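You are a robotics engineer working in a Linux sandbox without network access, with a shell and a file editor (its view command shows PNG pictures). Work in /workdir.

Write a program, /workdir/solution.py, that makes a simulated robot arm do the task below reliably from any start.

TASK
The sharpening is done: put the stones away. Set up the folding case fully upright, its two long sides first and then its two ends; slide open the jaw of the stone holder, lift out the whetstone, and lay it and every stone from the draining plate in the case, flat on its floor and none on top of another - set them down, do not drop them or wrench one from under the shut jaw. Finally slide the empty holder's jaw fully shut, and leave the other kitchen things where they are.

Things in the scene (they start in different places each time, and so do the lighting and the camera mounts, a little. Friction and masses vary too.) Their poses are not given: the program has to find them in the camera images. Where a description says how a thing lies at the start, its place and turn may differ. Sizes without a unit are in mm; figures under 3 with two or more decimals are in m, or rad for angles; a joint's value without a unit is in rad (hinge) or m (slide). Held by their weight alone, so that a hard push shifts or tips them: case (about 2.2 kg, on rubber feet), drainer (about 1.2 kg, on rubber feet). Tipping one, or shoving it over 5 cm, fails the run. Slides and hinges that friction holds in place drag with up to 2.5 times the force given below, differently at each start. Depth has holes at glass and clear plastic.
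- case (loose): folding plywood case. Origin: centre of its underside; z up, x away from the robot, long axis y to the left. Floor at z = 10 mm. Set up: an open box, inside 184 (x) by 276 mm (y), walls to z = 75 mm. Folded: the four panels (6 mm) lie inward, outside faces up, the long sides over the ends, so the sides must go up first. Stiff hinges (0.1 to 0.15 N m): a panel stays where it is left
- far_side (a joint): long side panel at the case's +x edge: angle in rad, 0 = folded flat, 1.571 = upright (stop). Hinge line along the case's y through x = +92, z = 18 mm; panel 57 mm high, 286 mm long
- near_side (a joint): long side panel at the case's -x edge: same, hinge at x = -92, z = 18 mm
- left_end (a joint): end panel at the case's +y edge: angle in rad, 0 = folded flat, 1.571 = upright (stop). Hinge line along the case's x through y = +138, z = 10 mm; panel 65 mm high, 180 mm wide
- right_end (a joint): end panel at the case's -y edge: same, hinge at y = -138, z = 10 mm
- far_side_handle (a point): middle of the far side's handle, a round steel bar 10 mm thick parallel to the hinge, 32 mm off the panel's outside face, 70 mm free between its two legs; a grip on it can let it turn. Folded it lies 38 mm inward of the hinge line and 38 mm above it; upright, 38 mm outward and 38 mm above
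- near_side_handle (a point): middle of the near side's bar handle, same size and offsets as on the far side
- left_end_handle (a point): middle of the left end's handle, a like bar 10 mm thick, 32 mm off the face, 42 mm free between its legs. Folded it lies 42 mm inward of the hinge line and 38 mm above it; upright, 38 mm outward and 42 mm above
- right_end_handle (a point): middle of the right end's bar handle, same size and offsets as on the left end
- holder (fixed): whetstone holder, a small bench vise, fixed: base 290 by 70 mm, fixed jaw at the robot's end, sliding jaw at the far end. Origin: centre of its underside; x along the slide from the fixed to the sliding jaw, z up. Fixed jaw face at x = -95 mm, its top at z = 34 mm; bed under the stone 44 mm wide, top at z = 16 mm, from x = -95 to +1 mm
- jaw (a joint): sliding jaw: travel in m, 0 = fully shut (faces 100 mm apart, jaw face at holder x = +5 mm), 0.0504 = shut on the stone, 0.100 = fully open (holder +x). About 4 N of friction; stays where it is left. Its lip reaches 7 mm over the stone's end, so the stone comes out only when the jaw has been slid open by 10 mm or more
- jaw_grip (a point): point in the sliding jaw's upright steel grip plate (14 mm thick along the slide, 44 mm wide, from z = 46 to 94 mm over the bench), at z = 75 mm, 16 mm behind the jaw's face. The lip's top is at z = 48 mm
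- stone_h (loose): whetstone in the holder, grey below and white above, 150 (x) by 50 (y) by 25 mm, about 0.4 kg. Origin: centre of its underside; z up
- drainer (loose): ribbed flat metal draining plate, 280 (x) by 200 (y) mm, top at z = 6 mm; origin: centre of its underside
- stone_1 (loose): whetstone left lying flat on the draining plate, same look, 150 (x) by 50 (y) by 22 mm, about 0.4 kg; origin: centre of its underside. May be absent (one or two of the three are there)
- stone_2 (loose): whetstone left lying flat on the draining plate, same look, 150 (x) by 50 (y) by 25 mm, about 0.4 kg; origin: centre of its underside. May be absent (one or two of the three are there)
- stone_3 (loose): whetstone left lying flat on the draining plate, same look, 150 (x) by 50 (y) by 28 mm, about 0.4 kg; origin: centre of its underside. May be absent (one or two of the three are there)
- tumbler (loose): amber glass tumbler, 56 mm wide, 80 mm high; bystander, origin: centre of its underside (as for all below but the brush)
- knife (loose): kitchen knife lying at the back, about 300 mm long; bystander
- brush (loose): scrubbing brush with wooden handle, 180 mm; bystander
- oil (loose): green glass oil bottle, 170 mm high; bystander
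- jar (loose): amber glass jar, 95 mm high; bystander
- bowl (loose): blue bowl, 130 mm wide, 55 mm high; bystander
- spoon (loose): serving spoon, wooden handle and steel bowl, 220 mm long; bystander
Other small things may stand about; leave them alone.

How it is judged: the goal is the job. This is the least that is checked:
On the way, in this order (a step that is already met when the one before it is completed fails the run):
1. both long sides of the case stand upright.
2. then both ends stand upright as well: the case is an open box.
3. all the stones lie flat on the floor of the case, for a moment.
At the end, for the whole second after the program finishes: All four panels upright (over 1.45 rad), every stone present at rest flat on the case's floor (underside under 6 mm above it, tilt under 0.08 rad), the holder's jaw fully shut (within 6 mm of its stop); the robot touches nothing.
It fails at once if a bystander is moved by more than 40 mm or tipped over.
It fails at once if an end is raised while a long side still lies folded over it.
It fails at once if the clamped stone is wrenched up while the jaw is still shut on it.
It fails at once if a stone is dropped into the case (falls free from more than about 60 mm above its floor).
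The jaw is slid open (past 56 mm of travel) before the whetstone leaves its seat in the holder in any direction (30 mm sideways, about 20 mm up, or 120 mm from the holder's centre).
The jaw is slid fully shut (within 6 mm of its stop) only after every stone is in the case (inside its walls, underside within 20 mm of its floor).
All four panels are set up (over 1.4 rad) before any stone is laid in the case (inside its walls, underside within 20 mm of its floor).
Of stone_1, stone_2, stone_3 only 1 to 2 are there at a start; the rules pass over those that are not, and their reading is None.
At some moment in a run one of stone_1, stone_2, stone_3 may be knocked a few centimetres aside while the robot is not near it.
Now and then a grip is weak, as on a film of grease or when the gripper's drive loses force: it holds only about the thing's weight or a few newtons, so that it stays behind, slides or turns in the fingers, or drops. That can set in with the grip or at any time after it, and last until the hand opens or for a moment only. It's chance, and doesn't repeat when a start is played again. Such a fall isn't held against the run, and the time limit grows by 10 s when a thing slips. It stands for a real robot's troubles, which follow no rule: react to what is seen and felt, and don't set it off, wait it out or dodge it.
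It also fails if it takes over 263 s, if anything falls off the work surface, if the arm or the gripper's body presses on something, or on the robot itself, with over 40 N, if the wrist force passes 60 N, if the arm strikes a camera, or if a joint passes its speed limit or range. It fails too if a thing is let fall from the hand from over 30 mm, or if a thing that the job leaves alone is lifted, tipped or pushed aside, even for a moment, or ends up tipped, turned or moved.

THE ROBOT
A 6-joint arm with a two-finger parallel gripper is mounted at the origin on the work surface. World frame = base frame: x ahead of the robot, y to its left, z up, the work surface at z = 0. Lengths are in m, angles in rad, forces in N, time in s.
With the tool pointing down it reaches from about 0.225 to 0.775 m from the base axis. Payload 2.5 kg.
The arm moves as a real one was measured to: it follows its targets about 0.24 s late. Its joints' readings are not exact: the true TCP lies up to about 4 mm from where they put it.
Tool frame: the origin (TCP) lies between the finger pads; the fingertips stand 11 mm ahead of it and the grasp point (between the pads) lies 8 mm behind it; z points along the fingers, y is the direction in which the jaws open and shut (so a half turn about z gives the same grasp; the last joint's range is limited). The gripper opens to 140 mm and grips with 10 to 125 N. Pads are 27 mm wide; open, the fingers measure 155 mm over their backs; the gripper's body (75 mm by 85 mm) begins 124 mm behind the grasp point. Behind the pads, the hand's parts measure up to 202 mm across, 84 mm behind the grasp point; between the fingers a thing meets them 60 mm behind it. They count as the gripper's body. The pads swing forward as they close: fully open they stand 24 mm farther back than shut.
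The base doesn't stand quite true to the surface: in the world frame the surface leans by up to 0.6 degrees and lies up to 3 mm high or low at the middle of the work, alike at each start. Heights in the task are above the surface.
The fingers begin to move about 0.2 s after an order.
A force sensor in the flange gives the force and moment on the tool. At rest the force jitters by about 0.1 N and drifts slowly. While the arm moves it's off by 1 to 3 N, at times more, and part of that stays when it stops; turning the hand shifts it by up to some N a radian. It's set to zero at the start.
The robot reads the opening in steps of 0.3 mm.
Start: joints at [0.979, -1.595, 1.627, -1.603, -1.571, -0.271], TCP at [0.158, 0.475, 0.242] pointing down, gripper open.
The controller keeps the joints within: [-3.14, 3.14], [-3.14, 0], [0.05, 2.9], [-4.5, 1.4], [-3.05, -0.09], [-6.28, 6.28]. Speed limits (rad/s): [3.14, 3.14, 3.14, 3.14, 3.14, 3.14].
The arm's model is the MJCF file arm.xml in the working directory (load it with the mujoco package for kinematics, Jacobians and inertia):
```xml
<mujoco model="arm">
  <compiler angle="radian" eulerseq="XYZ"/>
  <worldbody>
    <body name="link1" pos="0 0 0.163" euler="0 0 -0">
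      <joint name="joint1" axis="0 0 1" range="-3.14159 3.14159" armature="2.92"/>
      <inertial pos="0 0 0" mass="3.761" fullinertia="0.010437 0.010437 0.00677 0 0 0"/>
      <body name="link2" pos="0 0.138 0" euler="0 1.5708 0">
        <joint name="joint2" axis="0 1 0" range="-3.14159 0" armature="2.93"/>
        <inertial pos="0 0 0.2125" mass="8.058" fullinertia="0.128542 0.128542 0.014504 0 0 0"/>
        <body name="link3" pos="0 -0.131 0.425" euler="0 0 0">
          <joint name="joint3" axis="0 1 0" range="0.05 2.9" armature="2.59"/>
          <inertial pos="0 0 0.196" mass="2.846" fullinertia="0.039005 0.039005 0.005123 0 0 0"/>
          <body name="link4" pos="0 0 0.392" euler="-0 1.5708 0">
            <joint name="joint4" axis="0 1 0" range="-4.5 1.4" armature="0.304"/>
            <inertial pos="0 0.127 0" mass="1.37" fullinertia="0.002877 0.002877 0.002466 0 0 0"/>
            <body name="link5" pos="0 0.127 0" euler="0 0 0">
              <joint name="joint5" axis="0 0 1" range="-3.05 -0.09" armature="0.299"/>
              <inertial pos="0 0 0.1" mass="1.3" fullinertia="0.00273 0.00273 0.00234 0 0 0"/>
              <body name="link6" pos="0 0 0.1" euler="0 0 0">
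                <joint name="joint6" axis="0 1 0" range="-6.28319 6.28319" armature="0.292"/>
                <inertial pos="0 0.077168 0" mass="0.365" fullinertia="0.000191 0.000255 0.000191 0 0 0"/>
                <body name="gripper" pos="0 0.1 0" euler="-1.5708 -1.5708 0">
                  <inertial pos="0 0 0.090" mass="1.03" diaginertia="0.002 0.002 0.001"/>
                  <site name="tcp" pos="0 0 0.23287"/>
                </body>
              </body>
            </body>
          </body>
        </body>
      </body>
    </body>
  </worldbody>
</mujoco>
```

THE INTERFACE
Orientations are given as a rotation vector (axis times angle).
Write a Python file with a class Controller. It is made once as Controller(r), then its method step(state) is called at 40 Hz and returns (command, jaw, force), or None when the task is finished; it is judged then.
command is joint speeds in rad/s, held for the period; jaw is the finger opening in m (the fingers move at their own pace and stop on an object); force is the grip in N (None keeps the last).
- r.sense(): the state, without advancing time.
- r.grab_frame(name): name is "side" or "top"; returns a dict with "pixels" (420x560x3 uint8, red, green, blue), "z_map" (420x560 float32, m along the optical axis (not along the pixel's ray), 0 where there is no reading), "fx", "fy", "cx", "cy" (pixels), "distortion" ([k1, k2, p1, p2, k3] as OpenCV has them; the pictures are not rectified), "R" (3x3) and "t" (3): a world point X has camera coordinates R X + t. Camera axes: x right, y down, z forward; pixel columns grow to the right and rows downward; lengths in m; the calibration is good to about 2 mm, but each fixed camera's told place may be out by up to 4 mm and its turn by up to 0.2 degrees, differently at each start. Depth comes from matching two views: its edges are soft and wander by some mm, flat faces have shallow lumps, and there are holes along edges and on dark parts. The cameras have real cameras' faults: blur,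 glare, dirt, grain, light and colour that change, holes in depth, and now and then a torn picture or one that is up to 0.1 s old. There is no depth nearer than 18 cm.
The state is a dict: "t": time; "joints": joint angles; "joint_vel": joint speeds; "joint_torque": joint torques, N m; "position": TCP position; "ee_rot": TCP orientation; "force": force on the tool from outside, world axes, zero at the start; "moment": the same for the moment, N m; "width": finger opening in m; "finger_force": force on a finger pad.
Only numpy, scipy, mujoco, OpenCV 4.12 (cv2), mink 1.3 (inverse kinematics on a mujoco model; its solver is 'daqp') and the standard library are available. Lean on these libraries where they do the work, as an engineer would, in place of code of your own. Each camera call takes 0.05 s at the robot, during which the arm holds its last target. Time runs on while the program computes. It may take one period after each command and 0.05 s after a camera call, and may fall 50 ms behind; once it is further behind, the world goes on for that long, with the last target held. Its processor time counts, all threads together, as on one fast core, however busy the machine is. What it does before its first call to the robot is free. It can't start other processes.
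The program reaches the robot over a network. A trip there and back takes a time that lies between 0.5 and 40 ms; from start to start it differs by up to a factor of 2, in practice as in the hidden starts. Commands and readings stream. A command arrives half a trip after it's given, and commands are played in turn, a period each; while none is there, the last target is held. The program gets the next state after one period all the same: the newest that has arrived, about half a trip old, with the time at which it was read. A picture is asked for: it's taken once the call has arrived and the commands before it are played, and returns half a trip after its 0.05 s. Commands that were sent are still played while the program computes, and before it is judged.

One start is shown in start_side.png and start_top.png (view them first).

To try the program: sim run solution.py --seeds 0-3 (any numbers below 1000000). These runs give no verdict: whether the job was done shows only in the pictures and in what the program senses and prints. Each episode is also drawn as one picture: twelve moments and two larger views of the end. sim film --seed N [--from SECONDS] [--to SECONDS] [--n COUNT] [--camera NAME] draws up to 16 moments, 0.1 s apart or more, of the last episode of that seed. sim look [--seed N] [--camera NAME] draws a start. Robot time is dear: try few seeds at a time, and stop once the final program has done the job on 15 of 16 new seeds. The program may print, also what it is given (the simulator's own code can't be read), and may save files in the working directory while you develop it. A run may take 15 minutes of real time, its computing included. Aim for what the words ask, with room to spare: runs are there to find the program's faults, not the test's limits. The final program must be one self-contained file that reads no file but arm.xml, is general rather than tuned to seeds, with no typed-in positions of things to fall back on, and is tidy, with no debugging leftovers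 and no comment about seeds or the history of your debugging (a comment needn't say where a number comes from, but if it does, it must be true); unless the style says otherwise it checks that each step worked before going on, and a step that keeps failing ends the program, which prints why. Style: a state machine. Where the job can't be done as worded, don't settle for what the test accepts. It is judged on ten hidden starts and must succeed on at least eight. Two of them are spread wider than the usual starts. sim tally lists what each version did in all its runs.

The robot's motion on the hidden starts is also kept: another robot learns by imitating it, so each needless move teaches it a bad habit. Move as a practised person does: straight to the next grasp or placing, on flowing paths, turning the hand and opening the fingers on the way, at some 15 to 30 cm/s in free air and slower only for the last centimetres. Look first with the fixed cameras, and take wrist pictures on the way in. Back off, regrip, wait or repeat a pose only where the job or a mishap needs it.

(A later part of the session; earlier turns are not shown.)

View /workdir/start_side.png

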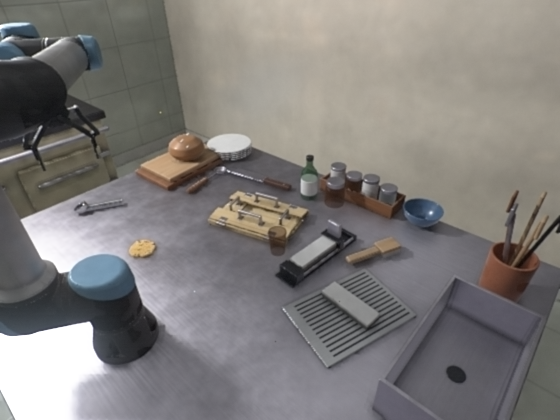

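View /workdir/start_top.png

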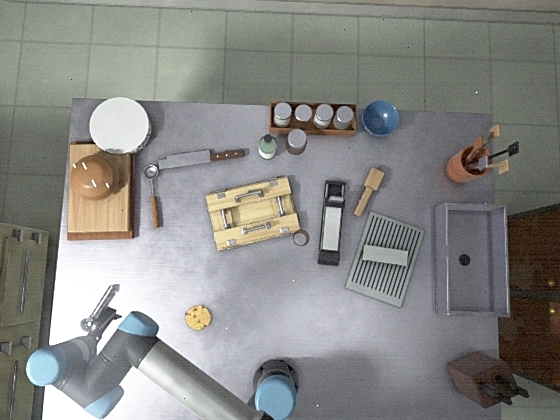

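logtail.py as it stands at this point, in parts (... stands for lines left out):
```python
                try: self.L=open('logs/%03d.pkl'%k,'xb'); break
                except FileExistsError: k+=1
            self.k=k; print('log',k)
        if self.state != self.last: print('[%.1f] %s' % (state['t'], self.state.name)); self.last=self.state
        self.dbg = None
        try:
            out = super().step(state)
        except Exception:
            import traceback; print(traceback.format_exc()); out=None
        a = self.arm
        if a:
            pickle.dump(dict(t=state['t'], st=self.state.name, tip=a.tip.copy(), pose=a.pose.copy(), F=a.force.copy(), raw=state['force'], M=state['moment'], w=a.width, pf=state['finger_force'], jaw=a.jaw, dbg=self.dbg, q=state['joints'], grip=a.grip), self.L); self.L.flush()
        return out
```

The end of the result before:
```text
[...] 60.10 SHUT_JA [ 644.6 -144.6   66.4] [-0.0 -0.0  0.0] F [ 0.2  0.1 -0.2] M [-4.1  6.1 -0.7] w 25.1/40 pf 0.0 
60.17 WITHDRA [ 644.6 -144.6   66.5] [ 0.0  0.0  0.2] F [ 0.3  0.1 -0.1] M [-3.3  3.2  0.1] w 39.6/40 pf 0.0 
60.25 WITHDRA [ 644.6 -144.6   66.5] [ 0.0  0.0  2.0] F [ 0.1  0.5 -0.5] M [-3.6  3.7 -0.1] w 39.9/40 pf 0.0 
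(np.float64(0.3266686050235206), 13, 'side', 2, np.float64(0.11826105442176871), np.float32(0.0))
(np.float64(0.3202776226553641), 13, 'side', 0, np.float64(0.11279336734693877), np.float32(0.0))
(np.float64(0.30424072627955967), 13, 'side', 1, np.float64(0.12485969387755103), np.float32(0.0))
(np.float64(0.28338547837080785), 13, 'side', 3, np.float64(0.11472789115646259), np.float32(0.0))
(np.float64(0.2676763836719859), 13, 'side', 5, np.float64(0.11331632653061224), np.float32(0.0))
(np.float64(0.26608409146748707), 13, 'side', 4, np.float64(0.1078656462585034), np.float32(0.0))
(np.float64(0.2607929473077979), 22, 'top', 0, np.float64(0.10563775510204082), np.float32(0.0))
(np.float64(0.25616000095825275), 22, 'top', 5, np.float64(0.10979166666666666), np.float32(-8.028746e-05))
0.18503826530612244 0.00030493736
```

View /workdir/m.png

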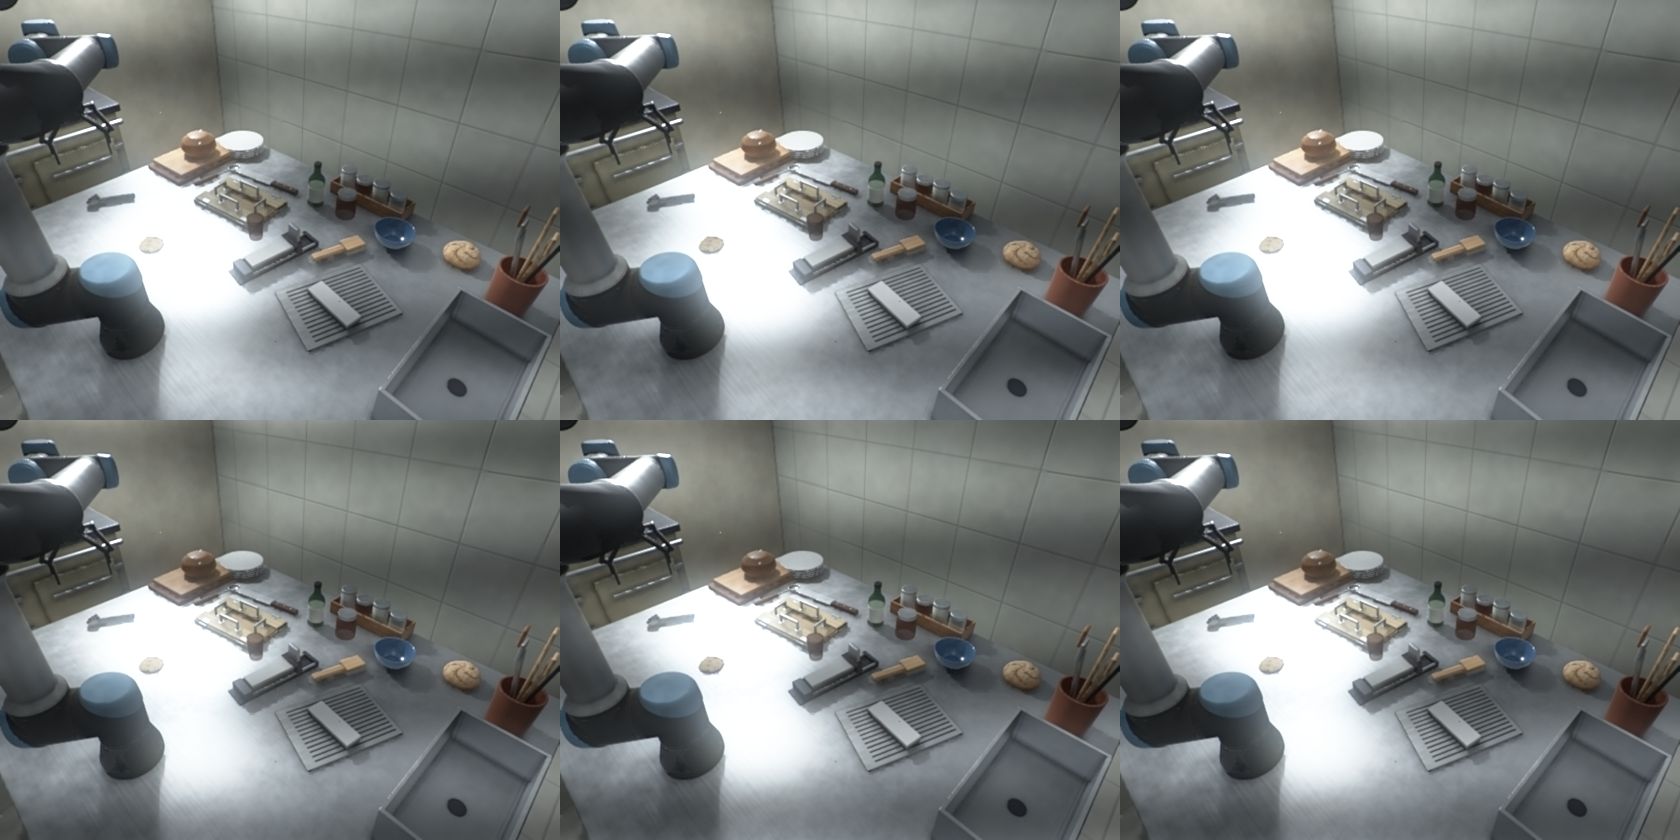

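```bash
cd /workdir; cat solution.py > probe.py; cat >> probe.py <<'E'

class Controller(Controller):
    def raise_panel(self):
        arm=self.arm
        for xy,w in (((0.27,0.1),0.0),((0.27,0.1),0.05),((0.27,0.1),0.076),((0.26,-0.25),0.0)):
            arm.jaw=w; arm.tip_opening=0.0
            yield from arm.move([(np.r_[xy,0.04,arm.pose[3]],FREE),(np.r_[xy,0.012,arm.pose[3]],SLOW)])
            yield from arm.wait(.3); arm.tare()
            for arm.pose in arm.plan([(np.r_[xy,-0.02,arm.pose[3]],0.008)]):
                if arm.force[2]>3: break
                yield
            print(xy,w,'%.1f'%(arm.tip[2]*1000))
            yield from arm.halt()
            yield from arm.move([(arm.pose+(0,0,.03,0),FREE)])
        return State.DONE
E
sim run probe.py --seeds 3-6 | grep -v -e drawn -e peaks
```

```text
seed 3: ran (19.56 s, 0.63 s of it while the program computed)
  printed:
    (0.27, 0.1) 0.0 0.1
    (0.27, 0.1) 0.05 -1.5
    (0.27, 0.1) 0.076 -4.9
    (0.26, -0.25) 0.0 -1.4
seed 4: ran (20.41 s, 0.63 s of it while the program computed)
  printed:
    (0.27, 0.1) 0.0 -1.7
    (0.27, 0.1) 0.05 -3.5
    (0.27, 0.1) 0.076 -7.0
    (0.26, -0.25) 0.0 -1.9
seed 5: ran (21.25 s, 0.62 s of it while the program computed)
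  printed:
    (0.27, 0.1) 0.0 -3.6
    (0.27, 0.1) 0.05 -5.3
    (0.27, 0.1) 0.076 -8.7
    (0.26, -0.25) 0.0 -3.4
seed 6: ran (20.82 s, 0.62 s of it while the program computed)
  printed:
    (0.27, 0.1) 0.0 -2.6
    (0.27, 0.1) 0.05 -4.3
    (0.27, 0.1) 0.076 -7.6
    (0.26, -0.25) 0.0 -3.9
4 run
```

```bash
cd /workdir; python - <<'E'
s=open('solution.py').read()
head=s[:s.index('class Scene:')]
head=head.replace('from collections import deque','from collections import Counter, deque').replace('import mujoco\n','import mink\nimport mujoco\n')
head=head.replace('''BAR = 0.010
CASE_FLOOR, CASE_RIM = 0.010, 0.075
CASE_INSIDE = np.array([0.092, 0.138])
PLATE, PLATE_TOP = 0.014, 0.094
PLATE_X_SHUT, JAW_ON_STONE, JAW_OPEN = 0.021, 0.0504, 0.075
STONE_HALF = np.array([0.075, 0.025])
''','''CASE_FLOOR, CASE_RIM, CASE_HALF_INSIDE = 0.010, 0.075, np.array([0.092, 0.138])
HOLDER_BED, HOLDER_HALF = 0.016, np.array([0.145, 0.035])
DRAINER_TOP = 0.006
STONE_HALF, STONE_THICK = np.array([0.075, 0.025]), 0.025
''')
head=head.replace('''        return (point - self.origin) @ turn(self.yaw)
''','''        return (point - self.origin) @ turn(self.yaw)

    def covers(self, points, half):
        """Whether points lie over a rectangle of these half sizes about the origin."""
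        return (abs(self.local(points)[..., :2]) < half).all(-1)
''')
head=head.replace("CASE_HALF = [","FOLDED_HALF = [").replace("in CASE_HALF for","in FOLDED_HALF for").replace("\n             (0.047,","\n               (0.047,")
head=head.replace('''STONE_FACE = np.array([(x, y, 0.0) for x in np.linspace(-0.063, 0.063, 19) for y in np.linspace(-0.015, 0.015, 5)])
''','''STONE_FACE, STONE_WHOLE = patch(0.063, 0.015), patch(0.075, 0.025)
# What stands on the bench once the case is set up and the holder is open, painted in this order.
OPEN_CASE = [(-0.14, 0.14, -0.05, 0.05, 0.062), (-0.036, 0.036, -0.186, 0.186, 0.058),
             (-0.106, 0.106, -0.152, 0.152, CASE_RIM), (-0.088, 0.088, -0.134, 0.134, CASE_FLOOR)]
OPEN_HOLDER = [(-0.095, 0.07, -0.045, 0.045, HOLDER_BED), (0.07, 0.115, -0.035, 0.035, 0.094)]
''')
head=head.replace('''# Reliefs are''','''def patch(half_x, half_y):
    """Points about 5 mm apart on a level rectangle."""
    xs, ys = (np.linspace(-half, half, round(half / 0.0025) + 1) for half in (half_x, half_y))
    return np.array([(x, y, 0.0) for x in xs for y in ys])


# Reliefs are''')
head=head.replace('''    def colours(self''','''    def depths(self, depth, points):
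        return cv2.remap(depth, self.project(points[None]), None, cv2.INTER_NEAREST)[0]

    def colours(self''')
head=head.replace('''def find_relief(''','''def sample(heights, points):
    cells = np.clip(cell_of(points), 0, np.array(MAP_SHAPE) - 1)
    return heights[cells[..., 0], cells[..., 1]]


def paint(heights, points, blocks):
    """Draw blocks into a height map whose cells lie at these points of the blocks' frame."""
    for x0, x1, y0, y1, top in blocks:
        heights[((points[..., :2] >= (x0, y0)) & (points[..., :2] <= (x1, y1))).all(-1)] = top


def find_relief(''')
head=head.replace('''        for x0, x1, y0, y1, top in blocks:
            shape[((local >= (x0, y0)) & (local <= (x1, y1))).all(-1)] = top
''','''        paint(shape, local, blocks)
''').replace("    heights = np.clip(heights, -0.01, 0.1)\n","")
body='''class Scene:
    """Both cameras, levelled to one bench frame, and what they show."""

    def __init__(self, robot):
        self.top, self.side = self.cameras = [Camera(robot, name, 3) for name in ("top", "side")]
        planes = [camera.bench_plane() for camera in self.cameras]
        common = np.mean(planes, 0)
        self.bench_R = lean(common)
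        # The cameras err in height by more than the bench can, so their figure counts only in part.
        self.bench_t = MID_BENCH + UP * np.clip(0.4 * common[2], -0.003, 0.003) - self.bench_R @ MID_BENCH
        for camera, plane in zip(self.cameras, planes):
            height = (camera.centre - MID_BENCH - UP * plane[2]) @ lean(plane)[:, 2]
            camera.centre = np.r_[((camera.centre - self.bench_t) @ self.bench_R)[:2], height]
            camera.R = camera.R @ lean(plane)
        self.heights = self.map_heights()
        self.ground = np.zeros(MAP_SHAPE, np.float32)   # heights of everything but the stones

    def look(self, count):
        for camera in self.cameras:
            camera.grab(count)
        self.heights = self.map_heights()

    def map_heights(self):
        total, weight = np.zeros((2, *MAP_SHAPE), np.float32)
        for camera in self.cameras:
            points = camera.cloud()
            cells = cell_of(points)
            ok = (cells >= 0).all(1) & (cells < MAP_SHAPE).all(1) & (points[:, 2] > -0.03) & (points[:, 2] < 0.19)
            index = np.ravel_multi_index(cells[ok].T, MAP_SHAPE)
            hits = np.bincount(index, minlength=total.size).reshape(MAP_SHAPE)
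            total += np.bincount(index, points[ok, 2], total.size).reshape(MAP_SHAPE) / np.maximum(hits, 1)
            weight += hits > 0
        total, weight = (cv2.GaussianBlur(a, (0, 0), 0.7) for a in (total, weight))
        return total / np.maximum(weight, 0.15)

    def learn_ground(self, case, holder, stones):
        """Keep the bench as it will be with the case set up, the holder open and the stones gone."""
        cells = np.dstack([*(np.indices(MAP_SHAPE) * CELL + MAP_MIN[:, None, None]), np.zeros(MAP_SHAPE)])
        self.ground = self.heights.copy()
        for stone in stones:
            self.ground[stone.covers(cells, STONE_HALF + 0.015)] = DRAINER_TOP
        paint(self.ground, holder.local(cells), OPEN_HOLDER)
        paint(self.ground, case.local(cells), OPEN_CASE)

    def tallest(self, a, b, radius):
        """Height of the tallest thing within a radius of the line from a to b."""
        lane = np.zeros(MAP_SHAPE, np.uint8)
        cv2.line(lane, cell_of(a)[::-1].tolist(), cell_of(b)[::-1].tolist(), 1, round(2 * radius / CELL))
        return float(self.ground[lane > 0].max(initial=0.0))

    def find(self, relief, edges):
        """The one thing in view with this relief, or None."""
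        heights = np.clip(self.heights, -0.01, 0.1)
        (guess, misfit), = find_relief(heights, relief, np.radians(np.arange(-90, 90, 6)), 1)
        return self.top.fit_edges(edges, guess)[0] if misfit < 0.38 else None

    def find_stones(self, ignore=lambda point: False):
        """Stones, clearest first, each with its origin in the middle of its top face."""
        rise = np.clip(self.heights - self.ground, -0.005, 0.03)
        stones = []
        for guess, misfit in find_relief(rise, STONE_RELIEF, np.radians(np.arange(-90, 90, 10)), 10):
            if misfit > 0.6 or ignore(guess.origin) or any(s.covers(guess.origin, STONE_HALF) for s in stones):
                continue
            guess.origin[2] = np.median(sample(self.heights, guess.point(STONE_FACE)))
            if guess.origin[2] < 0.017:
                continue
            stone, support = self.top.fit_edges(STONE_EDGES, guess, swing=0.14)
            colours = self.top.colours(stone.point(STONE_FACE)) + 5
            grey = colours.mean(1)
            mottle = np.percentile(abs(grey / np.median(grey) - 1), 80)
            tint = np.ptp(np.median(colours, 0)) / np.median(grey)
            if support > 0.68 and mottle < 0.2 and tint < 0.2:
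                stones.append(stone)
        return stones

    def slope_of(self, stone):
        """How steeply a stone rises along its length."""
        return np.polyfit(STONE_FACE[:, 0], sample(self.heights, stone.point(STONE_FACE)), 1)[0]

    def has_moved(self, stone):
        """Whether a fresh side picture sees past where a stone lay at the last look."""
        points = stone.point(STONE_WHOLE)
        before = self.side.depths(self.side.depth, points)
        sunk = self.side.depths(self.side.robot.grab_frame("side")["z_map"], points) - before
        self.sunk = np.mean((before > 0) & (sunk > 0.016) & (sunk < 0.08))
        return self.sunk > 0.07


# ------------------------------------------------------------------ moving and feeling

FREE, SLOW, GENTLE, CREEP = 0.28, 0.06, 0.026, 0.013   # m/s
ACCELERATION = 0.8
YAW_LEVER = 0.16     # metres of path that a radian of hand turn counts for
LEAD = 0.13          # the part of the arm's lag that commanding ahead cancels, s
TIP = 0.011          # shut fingertips ahead of the TCP
FINGER = 0.0075      # thickness of a finger
GIVE = 0.0004        # how fast the hand yields to a force, m/s per N


def rounded(points, speeds):
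    """Samples of a polyline of poses with rounded corners, and the speed limit at each."""
    samples, limits = [points[0]], [speeds[0]]

    def length(v):
        return np.linalg.norm(v * (1, 1, 1, YAW_LEVER))

    def cut(v):
        return v * min(0.5, (0.06 if v[:2].any() else 0.025) / length(v))

    def add(end, speed, corner=None):
        start = samples[-1]
        corner = (start + end) / 2 if corner is None else corner
        n = math.ceil((length(corner - start) + length(end - corner)) / 0.001 - 1e-6)
        for u in np.arange(1, n + 1) / max(n, 1):
            samples.append((1 - u) ** 2 * start + 2 * u * (1 - u) * corner + u ** 2 * end)
            limits.append(speed)

    for i in range(1, len(points) - 1):
        back, ahead = points[i - 1] - points[i], points[i + 1] - points[i]
        if back @ ahead < -0.999 * np.linalg.norm(back) * np.linalg.norm(ahead):
            add(points[i], speeds[i - 1])
        else:
            add(points[i] + cut(back), speeds[i - 1])
            add(points[i] + cut(ahead), max(speeds[i - 1], speeds[i]), points[i])
    add(points[-1], speeds[-1])
    return np.array(samples), np.array(limits)


'''
t=s[s.index('def timed('):s.index('class Arm:')]
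rest='''class Arm:
    """Steers the downward hand by its fingertips; a pose's yaw is the way the fingers open.

    Its motions are generators that set the pose and yield once a period.
    """

    def __init__(self, model, state, bench_R, bench_t):
        self.ik = mink.Configuration(model, np.array(state["joints"], float))
        self.task = mink.FrameTask("tcp", "site", position_cost=1.0, orientation_cost=0.3)
        self.limits = [mink.ConfigurationLimit(model)]
        self.bench_R, self.bench_t = bench_R, bench_t.copy()
        self.sent = self.ik.q
        self.jaw, self.grip = state["width"], 10.0
        self.forces, self.zero = deque(maxlen=4), np.zeros(3)
        self.read(state)
        hand = Rotation.from_rotvec(state["ee_rot"]).as_matrix()
        fingers = hand[:, 1] @ bench_R
        self.pose = np.r_[self.tip, math.atan2(fingers[1], fingers[0])]
        self.home, self.last_pose, self.stride = self.pose.copy(), self.pose.copy(), np.zeros(4)
        self.off_level = Rotation.from_matrix(hand @ self.hand_rotation().T).as_rotvec()

    def hand_rotation(self):
        fingers = heading(self.pose[3])
        return self.bench_R @ np.column_stack([np.cross(UP, fingers), fingers, -UP])

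    def read(self, state):
        self.width = state["width"]
        self.tip = (state["position"] - self.bench_t) @ self.bench_R - UP * TIP
        self.forces.append(state["force"] @ self.bench_R)

    def command(self):
        """Joint speeds that follow the pose, with the finger opening and the grip."""
        self.stride, self.last_pose = self.pose - self.last_pose, self.pose.copy()
        self.off_level *= 0.9
        self.task.set_target(mink.SE3.from_rotation_and_translation(
            mink.SO3.exp(self.off_level) @ mink.SO3.from_matrix(self.hand_rotation()),
            self.bench_R @ (self.pose[:3] + UP * TIP) + self.bench_t))
        before = self.ik.q
        for _ in range(2):
            velocity = mink.solve_ik(self.ik, [self.task], DT, "daqp", damping=1e-5, limits=self.limits)
            self.ik.integrate_inplace(velocity, DT)
        speeds = (self.ik.q + (self.ik.q - before) * LEAD / DT - self.sent) / DT
        speeds /= max(1.0, abs(speeds).max() / 2.6)
        self.sent = self.sent + speeds * DT
        return speeds, self.jaw, self.grip

    @property
    def force(self):
        return self.forces[-1] - self.zero

    def tare(self):
        self.zero = np.mean(self.forces, 0)

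    def correct(self, error):
        """Take note that things are felt this far from where they are seen."""
        self.bench_t += self.bench_R @ error
        self.tip -= error
        self.pose[:3] -= error
        self.last_pose[:3] -= error

    def facing(self, yaw):
        """Of the hand's two ways to take up a yaw, the nearer, unless that winds up the wrist."""
        yaw = nearest_half_turn(yaw, self.pose[3])
        wound = yaw - self.home[3]
        return yaw - math.copysign(math.pi, wound) if abs(wound) > 4.0 else yaw

    def plan(self, legs):
        """Poses, one a period, along legs (pose, speed)."""
        points, speeds = [self.pose.copy()], []
        for pose, speed in legs:
            if np.linalg.norm(pose - points[-1]) > 1e-4:
                points.append(pose)
                speeds.append(speed)
        return timed(*rounded(points, speeds)) if speeds else points

    @staticmethod
    def hop(start, goal, clear):
        """Legs from start to goal that cross over everything lower than clear."""
        if np.linalg.norm(goal[:2] - start[:2]) < 0.012 and abs(goal[3] - start[3]) < 0.1:
            return [(goal, FREE)]
        top = max(clear, goal[2]) + 0.018
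        rise = [(np.r_[start[:2], top, start[3]], FREE)] if start[2] < top else []
        return rise + [(np.r_[goal[:2], top, goal[3]], FREE), (goal, FREE)]

    def move(self, legs):
        for self.pose in self.plan(legs):
            yield

    def wait(self, seconds):
        for _ in range(round(seconds / DT)):
            yield

    def halt(self):
        """Stop at once, against whatever was touched."""
        self.pose = np.r_[self.tip, self.pose[3]]
        yield

    def brake(self):
        """Stop smoothly in free air."""
        for stride in np.outer(np.linspace(0.85, 0, 7), self.stride):
            self.pose = self.last_pose + stride
            yield

    def reach(self, point, yaw, opening, clear, spoilt=None):
        """Bring the open fingers down around a thing. Returns whether they got there untouched.

        spoilt is asked once, as the hand comes over the thing, and can call the reach off.
        """
        goal = np.r_[point, self.facing(yaw)]
        above = goal + (0, 0, 0.022, 0)
        if np.linalg.norm(point[:2] - self.pose[:2]) < 0.012:
            yield from self.release(opening)
            above[2] = min(above[2], max(self.pose[2], goal[2]))
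        feeling = False
        for pose in self.plan(self.hop(self.pose, above, clear) + [(goal, SLOW)]):
            if self.pose[2] > clear - 0.01:
                self.jaw = opening
            if spoilt and np.linalg.norm(pose[:2] - point[:2]) < 0.05:
                if spoilt():
                    yield from self.brake()
                    return False
                spoilt = None
            if not feeling:
                self.tare()
                feeling = np.linalg.norm(pose[:2] - point[:2]) < 0.001 and self.tip[2] < point[2] + 0.04
            elif self.force[2] > 8:
                yield from self.halt()
                yield from self.move([(self.pose + (0, 0, 0.01, 0), SLOW)])
                return False
            self.pose = pose
            yield
        return True

    def pinch(self, thickness, grip):
        """Shut the fingers on a thing, centring the hand on it. Returns where it was first felt, or None."""
        axis = heading(self.pose[3])
        self.grip, opening, first, shut = grip, self.width, None, 0
        for k in range(round(2.5 / DT)):
            self.jaw = max(self.jaw - 0.09 * DT, 0.0)
            if k * DT < 0.2:
                self.tare()
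            push, play = self.force @ axis, (self.width - thickness) / 2
            if play > 0.001 and abs(push) > 2 and self.width < opening - 0.001:
                if first is None:
                    first = self.tip + axis * math.copysign(play, push)
                aim = self.tip + axis * math.copysign(0.7 * play, push)
                self.pose[:3] += axis * np.clip((aim - self.pose[:3]) @ axis, -0.05 * DT, 0.05 * DT)
            elif play <= 0.001:
                self.pose[:3] += axis * np.clip(push, -12, 12) * GIVE * DT
                shut += 1
            if shut > 4:
                break
            yield
        self.jaw = 0.0
        if abs(self.width - thickness) > 0.004:
            return None
        return self.tip.copy() if first is None else first

    def release(self, opening):
        self.jaw = opening
        for _ in range(round(1.0 / DT)):
            if self.width > opening - 0.008:
                break
            yield


# ------------------------------------------------------------------ the job

BAR, PLATE = 0.010, 0.014                # thickness of a handle and of the jaw's grip plate
PLATE_X, PLATE_Z = 0.021, 0.066          # where the plate is held, with the jaw shut
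JAW_ON_STONE, JAW_OPEN = 0.0504, 0.076
SLOTS = (0.074, 0.0, -0.074)             # places for stones along the case
SLOT_OPENING = 0.064
MAX_SETBACKS = 4


class State(Enum):
    SURVEY = auto()
    RAISE_PANEL = auto()
    OPEN_JAW = auto()
    CHOOSE_STONE = auto()
    PICK_STONE = auto()
    PLACE_STONE = auto()
    LOOK_AGAIN = auto()
    SHUT_JAW = auto()
    WITHDRAW = auto()
    DONE = auto()


class Setback(Exception):
    """A step did not work; the machine goes on in the given state, or else repeats the step."""

    def __init__(self, why, state=None):
        super().__init__(why)
        self.state = state


@dataclass
class Panel:
    name: str
    facing: float     # outward direction in the case's frame
    hinge: tuple      # distance from the case's middle, and height
    along: float      # the handle's distance from the hinge, up the panel
    angle: float = 0.0

    def handle(self, angle):
        """The handle's distance from the case's middle, and its height."""
        c, s = math.cos(angle), math.sin(angle)
        return np.array([self.hinge[0] - self.along * c + 0.038 * s, self.hinge[1] + self.along * s + 0.038 * c])


@dataclass
class Grasp:
    stone: Thing
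    point: np.ndarray
    opening: float
    underside: float   # height of the stone's underside at the grasp
    room: float        # the narrower of the gaps beside the stone


class Controller:
    """The state machine: each state is the generator method of its name, and returns the next state."""

    def __init__(self, r):
        self.robot = r
        self.model = mujoco.MjModel.from_xml_path("arm.xml")
        self.scene = self.arm = self.case = self.holder = self.grasp = None
        self.panels = [Panel("near side", math.pi, (0.092, 0.018), 0.038),
                       Panel("far side", 0.0, (0.092, 0.018), 0.038),
                       Panel("left end", math.pi / 2, (0.138, 0.010), 0.042),
                       Panel("right end", -math.pi / 2, (0.138, 0.010), 0.042)]
        self.raised = 0
        self.travel, self.holder_felt = JAW_ON_STONE, False
        self.stone_count, self.loose, self.stowed = 0, [], []
        self.setbacks = Counter()
        self.state = State.SURVEY
        self.machine = self.run()

    def step(self, state):
        if self.arm:
            self.arm.read(state)
        next(self.machine, None)
        return None if self.state is State.DONE else self.arm.command()

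    def run(self):
        while self.state is not State.DONE:
            try:
                self.state = yield from getattr(self, self.state.name.lower())()
            except Setback as setback:
                self.setbacks[self.stage()] += 1
                print(f"{self.state.name}: {setback}")
                if self.setbacks[self.stage()] > MAX_SETBACKS:
                    print(f"Giving up, {self.state.name} keeps failing: {setback}")
                    self.state = State.DONE
                else:
                    self.state = setback.state or self.state

    def stage(self):
        return self.state, self.raised, len(self.stowed)

    def clearance(self, goal, radius=0.055):
        """A height that clears everything on the way to a goal; depth misses glass, hence the minimum."""
        return max(self.scene.tallest(self.arm.pose, goal, radius), 0.08) + 0.01

    def survey(self):
        scene = self.scene = Scene(self.robot)
        self.case = scene.find(CASE_RELIEF, CASE_EDGES)
        self.holder = scene.find(HOLDER_RELIEF, HOLDER_EDGES)
        if self.case is None or self.holder is None:
            raise Setback("the case or the holder is not to be seen")
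        stones = scene.find_stones(lambda point: self.case.covers(point, CASE_HALF_INSIDE + 0.02)
                                   or self.holder.covers(point, HOLDER_HALF))[:2]
        if not stones:
            raise Setback("no stone is to be seen on the draining plate")
        self.stone_count = len(stones) + 1
        scene.learn_ground(self.case, self.holder, stones)
        self.arm = Arm(self.model, self.robot.sense(), scene.bench_R, scene.bench_t)
        yield
        return State.RAISE_PANEL

    # ---- the case

    def raise_panel(self):
        arm, case, panel = self.arm, self.case, self.panels[self.raised]
        yaw = case.yaw + panel.facing
        out = heading(yaw)
        point = case.origin + panel.handle(panel.angle) @ [out, UP] - 0.016 * UP
        opening = 0.046 + 0.01 * self.setbacks[self.stage()] if panel.angle < 0.5 else 0.034
        if not (yield from arm.reach(point, yaw, opening, self.clearance(point))):
            raise Setback(f"the fingers struck the {panel.name}")
        if (felt := (yield from arm.pinch(BAR, 10))) is None:
            yield from arm.release(opening)
            raise Setback(f"the {panel.name}'s handle is not between the fingers")
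        self.note = (felt - point) @ out * 1000, (arm.tip - point) @ out * 1000
        upright = yield from self.swing(panel, out)
        error = (arm.tip - case.origin) @ out - panel.handle(math.pi / 2)[0]
        self.note += (panel.angle, error * 1000)
        yield from arm.halt()
        yield from arm.release(0.028)
        if not upright:
            raise Setback(f"the {panel.name} did not come up against its stop")
        # Of two facing panels, the first shows where the case truly is, and the second must agree.
        second = self.raised % 2 == 1
        if second and error < -0.005:
            self.raised -= 1
            raise Setback(f"the {panel.name} and the panel facing it stand too close to be upright")
        arm.correct(out * error * (0.5 if second else 1.0))
        self.raised += 1
        return State.RAISE_PANEL if self.raised < len(self.panels) else State.OPEN_JAW

    def swing(self, panel, out):
        """Draw the held handle along its arc, yielding across it. Returns whether the stop was felt."""
        arm, plane = self.arm, np.array([out, UP])
        anchor = arm.pose[:3] - panel.handle(panel.angle) @ plane
        angle, rate, give, drags = panel.angle, 0.0, 0.0, deque([8.0] * 20, maxlen=20)
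        while True:
            rate = min(rate + 5 * DT, 1.5, max(0.28, 3.5 * (1.54 - angle)))
            angle += rate * DT
            radial = (panel.handle(angle) - panel.hinge) @ plane
            radial /= np.linalg.norm(radial)
            tangent = out * radial[2] - UP * (radial @ out)
            give += np.clip(arm.force @ radial, -15, 15) * GIVE * DT
            arm.pose = np.r_[anchor + panel.handle(angle) @ plane + give * radial, arm.pose[3]]
            drag = -arm.force @ tangent
            drags.append(drag)
            self.dbg = (angle, drag, arm.force @ radial, give * 1000)
            # The hand runs behind its target, and the handle behind the hand if it prises the fingers apart.
            prised = max(arm.width - BAR, 0.0) / 2
            panel.angle = float(np.clip(angle - LEAD * rate - prised / 0.045, 0.0, math.pi / 2))
            if prised > 0.003 or arm.width < BAR / 2 or np.linalg.norm(arm.force) > 28 or angle > 1.75:
                return False
            if angle > 1.4 and drag > np.median(drags) + 6:
                return True
            yield

    # ---- the holder

    def plate_at(self, travel):
        return self.holder.point((PLATE_X + travel, 0, PLATE_Z))

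    def hand_travel(self):
        return self.holder.local(self.arm.tip)[0] - PLATE_X

    def take_plate(self):
        arm, point = self.arm, self.plate_at(self.travel)
        opening = 0.042 + 0.008 * self.setbacks[self.stage()]
        if not (yield from arm.reach(point, self.holder.yaw, opening, self.clearance(point))):
            raise Setback("the fingers struck the holder's jaw")
        felt = yield from arm.pinch(PLATE, 20)
        if felt is None:
            yield from arm.release(opening)
            raise Setback("the jaw's grip plate is not between the fingers")
        if not self.holder_felt:
            slide = heading(self.holder.yaw)
            self.holder.origin += slide * ((felt - point) @ slide)
            self.holder_felt = True
            self.note = ((felt - point) @ slide * 1000,)

    def open_jaw(self):
        arm, holder = self.arm, self.holder
        yield from self.take_plate()
        yield from arm.move([(np.r_[self.plate_at(JAW_OPEN), arm.pose[3]], 0.1)])
        self.travel = self.hand_travel() - (arm.width - PLATE) / 2
        yield from arm.release(max(0.034, arm.width + 0.01))
        if self.travel < JAW_OPEN - 0.008:
            raise Setback("the jaw did not slide open")
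        stone = Thing(holder.point((-0.02, 0, HOLDER_BED + STONE_THICK)), holder.yaw)
        self.grasp = Grasp(stone, stone.origin - 0.02 * UP, 0.076, HOLDER_BED, math.inf)
        return State.PICK_STONE

    def shut_jaw(self):
        arm, slide = self.arm, heading(self.holder.yaw)
        yield from self.take_plate()
        legs = [(np.r_[self.plate_at(travel), arm.pose[3]], speed)
                for travel, speed in ((0.012, 0.15), (0.004, GENTLE), (-0.01, CREEP)) if travel < self.hand_travel()]
        drags, stopped = deque([8.0] * 20, maxlen=20), False
        for arm.pose in arm.plan(legs):
            drags.append(arm.force @ slide)
            stopped = drags[-1] > (np.median(drags) + 5 if self.hand_travel() < 0.012 else 25)
            if stopped or arm.width > PLATE + 0.006:
                break
            yield
        self.travel = self.hand_travel() + max(arm.width - PLATE, 0.0) / 2
        self.note = (self.travel * 1000, np.median(drags))
        yield from (arm.halt() if stopped else arm.brake())
        yield from arm.release(max(0.036, arm.width + 0.01))
        if not stopped or self.travel > 0.005:
            raise Setback("the jaw did not come up against its stop")
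        return State.WITHDRAW

    def withdraw(self):
        yield from self.arm.move([(self.arm.pose + (0, 0, 0.08, 0), FREE)])
        return State.DONE

    # ---- the stones

    def in_case(self, point):
        return self.case.covers(point, CASE_HALF_INSIDE)

    def free_slots(self, stones):
        """Slots with room for a stone and the fingers beside these stones, from left to right."""
        slots = [Thing(self.case.point((0, y, CASE_FLOOR + STONE_THICK)), self.case.yaw) for y in SLOTS]
        return [slot for slot in slots if not any(
            slot.covers(stone.point(STONE_WHOLE), half).any() for stone in stones
            for half in (STONE_HALF + 0.005, (0.02, SLOT_OPENING / 2 + FINGER + 0.002)))]

    def grasps(self, stone):
        """Ways to take a stone across its width, each with the room that it leaves the fingers."""
        others = [other for other in self.loose + self.stowed if other is not stone]
        slope = self.scene.slope_of(stone)
        resting, rest_on = stone.origin[2] < 0.04, DRAINER_TOP
        if self.in_case(stone.origin):
            resting, rest_on = stone.origin[2] < 0.044, CASE_FLOOR
        elif self.holder.covers(stone.origin, HOLDER_HALF):
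            resting, rest_on = stone.origin[2] < 0.046, HOLDER_BED
        gaps = np.arange(0.001, 0.035, 0.001)
        for along in (0.0, 0.015, -0.015, 0.03, -0.03, 0.045, -0.045):
            top = stone.origin[2] + (0.0 if resting else slope * along)
            z = max(top - 0.02, rest_on + 0.003)
            rooms = []
            for side in (1, -1):
                spots = stone.point([[(along + x, side * (STONE_HALF[1] + gap), 0.0) for x in (-0.016, 0, 0.016)]
                                     for gap in gaps])
                blocked = sample(self.scene.ground, spots) > z + 0.01
                for other in others:
                    blocked |= other.covers(spots, STONE_HALF) & (other.origin[2] > z - 0.005)
                rooms.append(gaps[blocked.any(1)].min(initial=gaps[-1]))
            left, right = np.clip((np.array(rooms) - FINGER) / 2, 0.002, 0.013)
            point = np.r_[stone.point((along, (left - right) / 2, 0.0))[:2], z]
            yield Grasp(stone, point, 2 * STONE_HALF[1] + left + right,
                        rest_on if resting else top - STONE_THICK, min(rooms))

    def choose_stone(self):
        if not self.loose:
            if len(self.stowed) < self.stone_count:
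                raise Setback("a stone is not to be seen", State.LOOK_AGAIN)
            return State.SHUT_JAW
        yield

        def merit(grasp):
            off_centre = abs(grasp.stone.local(grasp.point)[0])
            on_top = grasp.stone.origin[2] > 0.046
            return (min(grasp.room, 0.02) - 0.1 * off_centre + 0.01 * on_top + 0.01 * self.in_case(grasp.point)
                    - 0.002 * np.linalg.norm(grasp.point - self.case.origin))

        grasps = [grasp for stone in self.loose for grasp in self.grasps(stone) if grasp.room > FINGER + 0.004]
        if not grasps:
            raise Setback("there is no room for the fingers beside any stone", State.LOOK_AGAIN)
        self.grasp = max(grasps, key=merit)
        self.note = (len(self.loose), self.grasp.room * 1000, self.grasp.opening * 1000, *self.grasp.stone.origin * 1000, self.grasp.stone.local(self.grasp.point)[0] * 1000)
        return State.PICK_STONE

    def pick_stone(self):
        arm, grasp = self.arm, self.grasp
        stone = grasp.stone
        spoilt = (lambda: self.scene.has_moved(stone)) if self.loose else None
        if not (yield from arm.reach(grasp.point, stone.yaw + math.pi / 2, grasp.opening,
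                                     self.clearance(grasp.point), spoilt)):
            raise Setback("the stone is not where it was seen", State.LOOK_AGAIN)
        # A light grip lets the stone slide in the fingers before a hard landing could overload the wrist.
        grip = 18 + 700 * abs(stone.local(grasp.point)[0])
        if (felt := (yield from arm.pinch(2 * STONE_HALF[1], grip))) is None:
            yield from arm.release(grasp.opening)
            raise Setback("the stone is not between the fingers", State.LOOK_AGAIN)
        self.note = (stone.local(felt)[1] * 1000, getattr(self.scene, 'sunk', 0))
        return State.PLACE_STONE

    def place_stone(self):
        arm, grasp = self.arm, self.grasp
        slots = self.free_slots(self.stowed + [stone for stone in self.loose if stone is not grasp.stone])
        slots = slots or self.free_slots(self.stowed)
        slot = slots[max(0, len(slots) - max(1, self.stone_count - len(self.stowed)))]
        start, yaw = arm.pose.copy(), arm.facing(slot.yaw + math.pi / 2)
        overhang = (grasp.stone.origin - start[:3]) @ heading(start[3] + math.pi / 2)
        hang = start[2] - grasp.underside
        goal = np.r_[(slot.origin - overhang * heading(yaw + math.pi / 2))[:2], CASE_FLOOR + hang, yaw]
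        lift = start + (0, 0, 0.008, 0)
        if self.holder.covers(start[:3], HOLDER_HALF):
            lift[:3] += 0.004 * heading(self.holder.yaw)   # off the fixed jaw's face
        clear = self.clearance(goal, 0.095 + abs(overhang)) + hang + 0.005
        legs = [(lift, SLOW)] + arm.hop(lift, goal + (0, 0, 0.04, 0), clear) + [
            (goal + (0, 0, z, 0), speed) for z, speed in ((0.018, SLOW), (0.006, GENTLE), (-0.009, CREEP))]
        feeling = False
        for pose in arm.plan(legs):
            height = arm.tip[2] - goal[2]
            if arm.width < 2 * STONE_HALF[1] - 0.008:
                yield from arm.brake()
                if np.linalg.norm(arm.tip[:2] - start[:2]) < 0.008 and arm.tip[2] < start[2] + 0.07:
                    raise Setback("the stone stayed behind", State.PICK_STONE)
                raise Setback("the stone slipped from the fingers", State.LOOK_AGAIN)
            if not feeling:
                arm.tare()
                feeling = np.linalg.norm(arm.tip[:2] - goal[:2]) < 0.003 and height < 0.04
            elif arm.force[2] > (10 if height > 0.008 else 5):
                break
            arm.pose = pose
            yield
        self.note = (height * 1000, arm.force[2])
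        felt_floor = arm.force[2] > 5 and -0.006 < height < 0.008
        yield from arm.halt()
        if not felt_floor:
            yield from arm.release(SLOT_OPENING)
            raise Setback("the stone did not come to rest at the height of the floor", State.LOOK_AGAIN)
        self.stowed.append(slot)
        arm.jaw = SLOT_OPENING
        yield
        self.scene.look(1)
        self.loose = self.scene.find_stones(self.in_case)
        yield
        yield from arm.release(SLOT_OPENING)
        return State.CHOOSE_STONE

    def look_again(self):
        """After a mishap: draw the hand out of the cameras' way, and find every stone afresh."""
        arm = self.arm
        if self.setbacks[(State.CHOOSE_STONE, *self.stage()[1:])] > 1:
            lookout = np.r_[arm.home[:3], arm.pose[3]]
        else:
            lookout = np.r_[0.27 * arm.pose[:2] / np.linalg.norm(arm.pose[:2]), 0.21, arm.pose[3]]
        rise = np.r_[arm.pose[:2], max(arm.pose[2], self.clearance(lookout) + 0.018), arm.pose[3]]
        yield from arm.move([(rise, FREE), (lookout, FREE)])
        self.scene.look(3)
        stones = self.scene.find_stones()
        if len(stones) < self.stone_count:   # those already put away need not be in view
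            stones += [old for old in self.stowed if not any(s.covers(old.origin, STONE_HALF) for s in stones)]
        self.stowed = [stone for stone in stones if self.in_case(stone.origin) and stone.origin[2] < 0.044
                       and self.in_case(stone.point(STONE_FACE)).all() and abs(self.scene.slope_of(stone)) < 0.12]
        # A stone that fell into the case stays there unless it takes the room that the others need.
        while self.stowed and len(self.free_slots(self.stowed)) < self.stone_count - len(self.stowed):
            self.stowed.pop(np.argmin([len(self.free_slots([stone])) for stone in self.stowed]))
        self.loose = [stone for stone in stones if not any(stone is other for other in self.stowed)]
        self.note = (len(stones), len(self.stowed), len(self.loose))
        return State.CHOOSE_STONE
'''
open('solution.py','w').write(head+body+t+rest)
s=open('logtail.py').read()
s=s.replace("        if self.state != self.last: print('[%.1f] %s' % (state['t'], self.state.name)); self.last=self.state\n","")
s=s.replace("        a = self.arm\n","""        a = self.arm
        key=(self.state,self.raised)
        if key != self.last:
            if self.last: print('[%.1f] %s' % (state['t'], self.last[0].name), ' '.join('%.2f'%x for x in getattr(self,'note',())))
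            self.last=key; self.note=()
""")
s+='''
_fs = Scene.find_stones
def _find(self, *a):
    out=_fs(self,*a); k=_ME[0].k; self.n=getattr(self,'n',0)+1
    d={k_:v for k_,v in self.__dict__.items() if k_ not in('top','side','cameras')}
    for n in('top','side'): d[n]={k_:v for k_,v in getattr(self,n).__dict__.items() if k_ not in('robot','rays','slopes')}
    d['found']=[(s.origin,s.yaw) for s in out]; c=_ME[0]; d['case']=(c.case.origin,c.case.yaw); d['holder']=(c.holder.origin,c.holder.yaw)
    pickle.dump(d,open('looks/%03d_%d.pkl'%(k,self.n),'wb')); return out
Scene.find_stones=_find
_ME=[]
'''
s=s.replace("self.k=k;","self.k=k; _ME[:]=[self];")
open('logtail.py','w').write(s)
E
mkdir -p looks; ./dev.sh 0-3 | grep -v drawn
```

```text
seed 0: ran (46.93 s, 1.09 s of it while the program computed)
  peaks (forces smoothed over 0.04 s; joint_speed as a share of its limit): {'wrist_N': 21.65, 'joint_speed': 0.5}
  printed:
    log 1
    [1.2] SURVEY 
    [6.5] RAISE_PANEL 4.49 2.27 1.56 1.00
    [10.9] RAISE_PANEL 5.52 1.60 1.48 -2.63
    [16.2] RAISE_PANEL -3.41 -1.67 1.57 -2.08
    [21.2] RAISE_PANEL 0.14 0.14 1.56 0.11
    [24.9] OPEN_JAW 0.58
    [27.9] PICK_STONE -1.55 0.00
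    [31.8] PLACE_STONE 0.53 11.69
    [31.8] CHOOSE_STONE 1.00 34.00 76.00 433.40 -240.00 33.92 0.00
    [35.6] PICK_STONE 0.01 0.04
    [39.9] PLACE_STONE -0.51 13.01
    [44.9] SHUT_JAW 0.07 8.80
    [45.6] WITHDRAW 
seed 1: ran (47.98 s, 1.13 s of it while the program computed)
  peaks (forces smoothed over 0.04 s; joint_speed as a share of its limit): {'wrist_N': 23.74, 'joint_speed': 0.53}
  printed:
    log 3
    [1.3] SURVEY 
    [6.3] RAISE_PANEL 1.46 0.94 1.53 -3.25
    [10.9] RAISE_PANEL 5.00 1.08 1.50 -0.77
    [16.0] RAISE_PANEL -7.61 -3.49 1.54 -3.90
    [21.1] RAISE_PANEL 0.35 0.35 1.57 0.24
    [24.8] OPEN_JAW 0.56
    [27.8] PICK_STONE -2.35 0.00
    [31.8] PLACE_STONE 0.08 10.96
    [31.8] CHOOSE_STONE 1.00 34.00 76.00 374.60 -262.00 28.32 0.00
    [36.1] PICK_STONE -0.38 0.00
    [40.9] PLACE_STONE -1.15 8.85
    [45.9] SHUT_JAW -0.08 9.06
    [46.6] WITHDRAW 
seed 2: ran (56.13 s, 1.22 s of it while the program computed)
  peaks (forces smoothed over 0.04 s; joint_speed as a share of its limit): {'wrist_N': 23.34, 'joint_speed': 0.58}
  printed:
    log 4
    [1.2] SURVEY 
    [6.5] RAISE_PANEL 9.95 6.11 1.57 5.27
    [10.9] RAISE_PANEL 4.31 1.24 1.48 -2.31
    [16.1] RAISE_PANEL -1.99 -1.41 1.55 -1.50
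    [21.3] RAISE_PANEL 0.02 0.02 1.57 1.88
    [24.8] OPEN_JAW -1.59
    [27.8] PICK_STONE 4.23 0.00
    [31.7] PLACE_STONE 0.61 12.30
    [31.8] CHOOSE_STONE 2.00 34.00 76.00 384.40 -190.00 30.35 0.00
    [35.8] PICK_STONE 3.76 0.00
    [40.3] PLACE_STONE -0.96 14.30
    [40.3] CHOOSE_STONE 1.00 34.00 76.00 510.00 -306.00 35.26 0.00
    [44.6] PICK_STONE 1.51 0.00
    [49.3] PLACE_STONE -0.26 14.94
    [54.1] SHUT_JAW -0.95 9.85
    [54.8] WITHDRAW 
seed 3: ran (60.08 s, 1.29 s of it while the program computed)
  peaks (forces smoothed over 0.04 s; joint_speed as a share of its limit): {'wrist_N': 23.41, 'joint_speed': 0.49}
  printed:
    log 2
    [1.3] SURVEY 
    [6.8] RAISE_PANEL 6.48 3.75 1.57 1.66
    [11.3] RAISE_PANEL 3.26 0.67 1.48 -1.79
    [16.5] RAISE_PANEL 0.26 0.26 1.57 0.05
    [21.6] RAISE_PANEL 0.11 0.11 1.56 0.26
    [25.2] OPEN_JAW -1.44
    [28.2] PICK_STONE 0.52 0.00
    PLACE_STONE: the stone stayed behind
    [28.8] PLACE_STONE 
    [30.7] PICK_STONE 0.33 0.00
    [34.8] PLACE_STONE 2.20 11.44
    [34.8] CHOOSE_STONE 2.00 34.00 76.00 477.40 -310.00 28.37 0.00
    [39.1] PICK_STONE 2.85 0.00
    [43.7] PLACE_STONE 1.74 5.20
    [43.8] CHOOSE_STONE 1.00 34.00 76.00 580.40 -433.60 24.60 0.00
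    [48.2] PICK_STONE 2.68 0.00
    [52.9] PLACE_STONE 2.36 11.14
    [58.0] SHUT_JAW -0.60 5.29
    [58.8] WITHDRAW 
4 run
```

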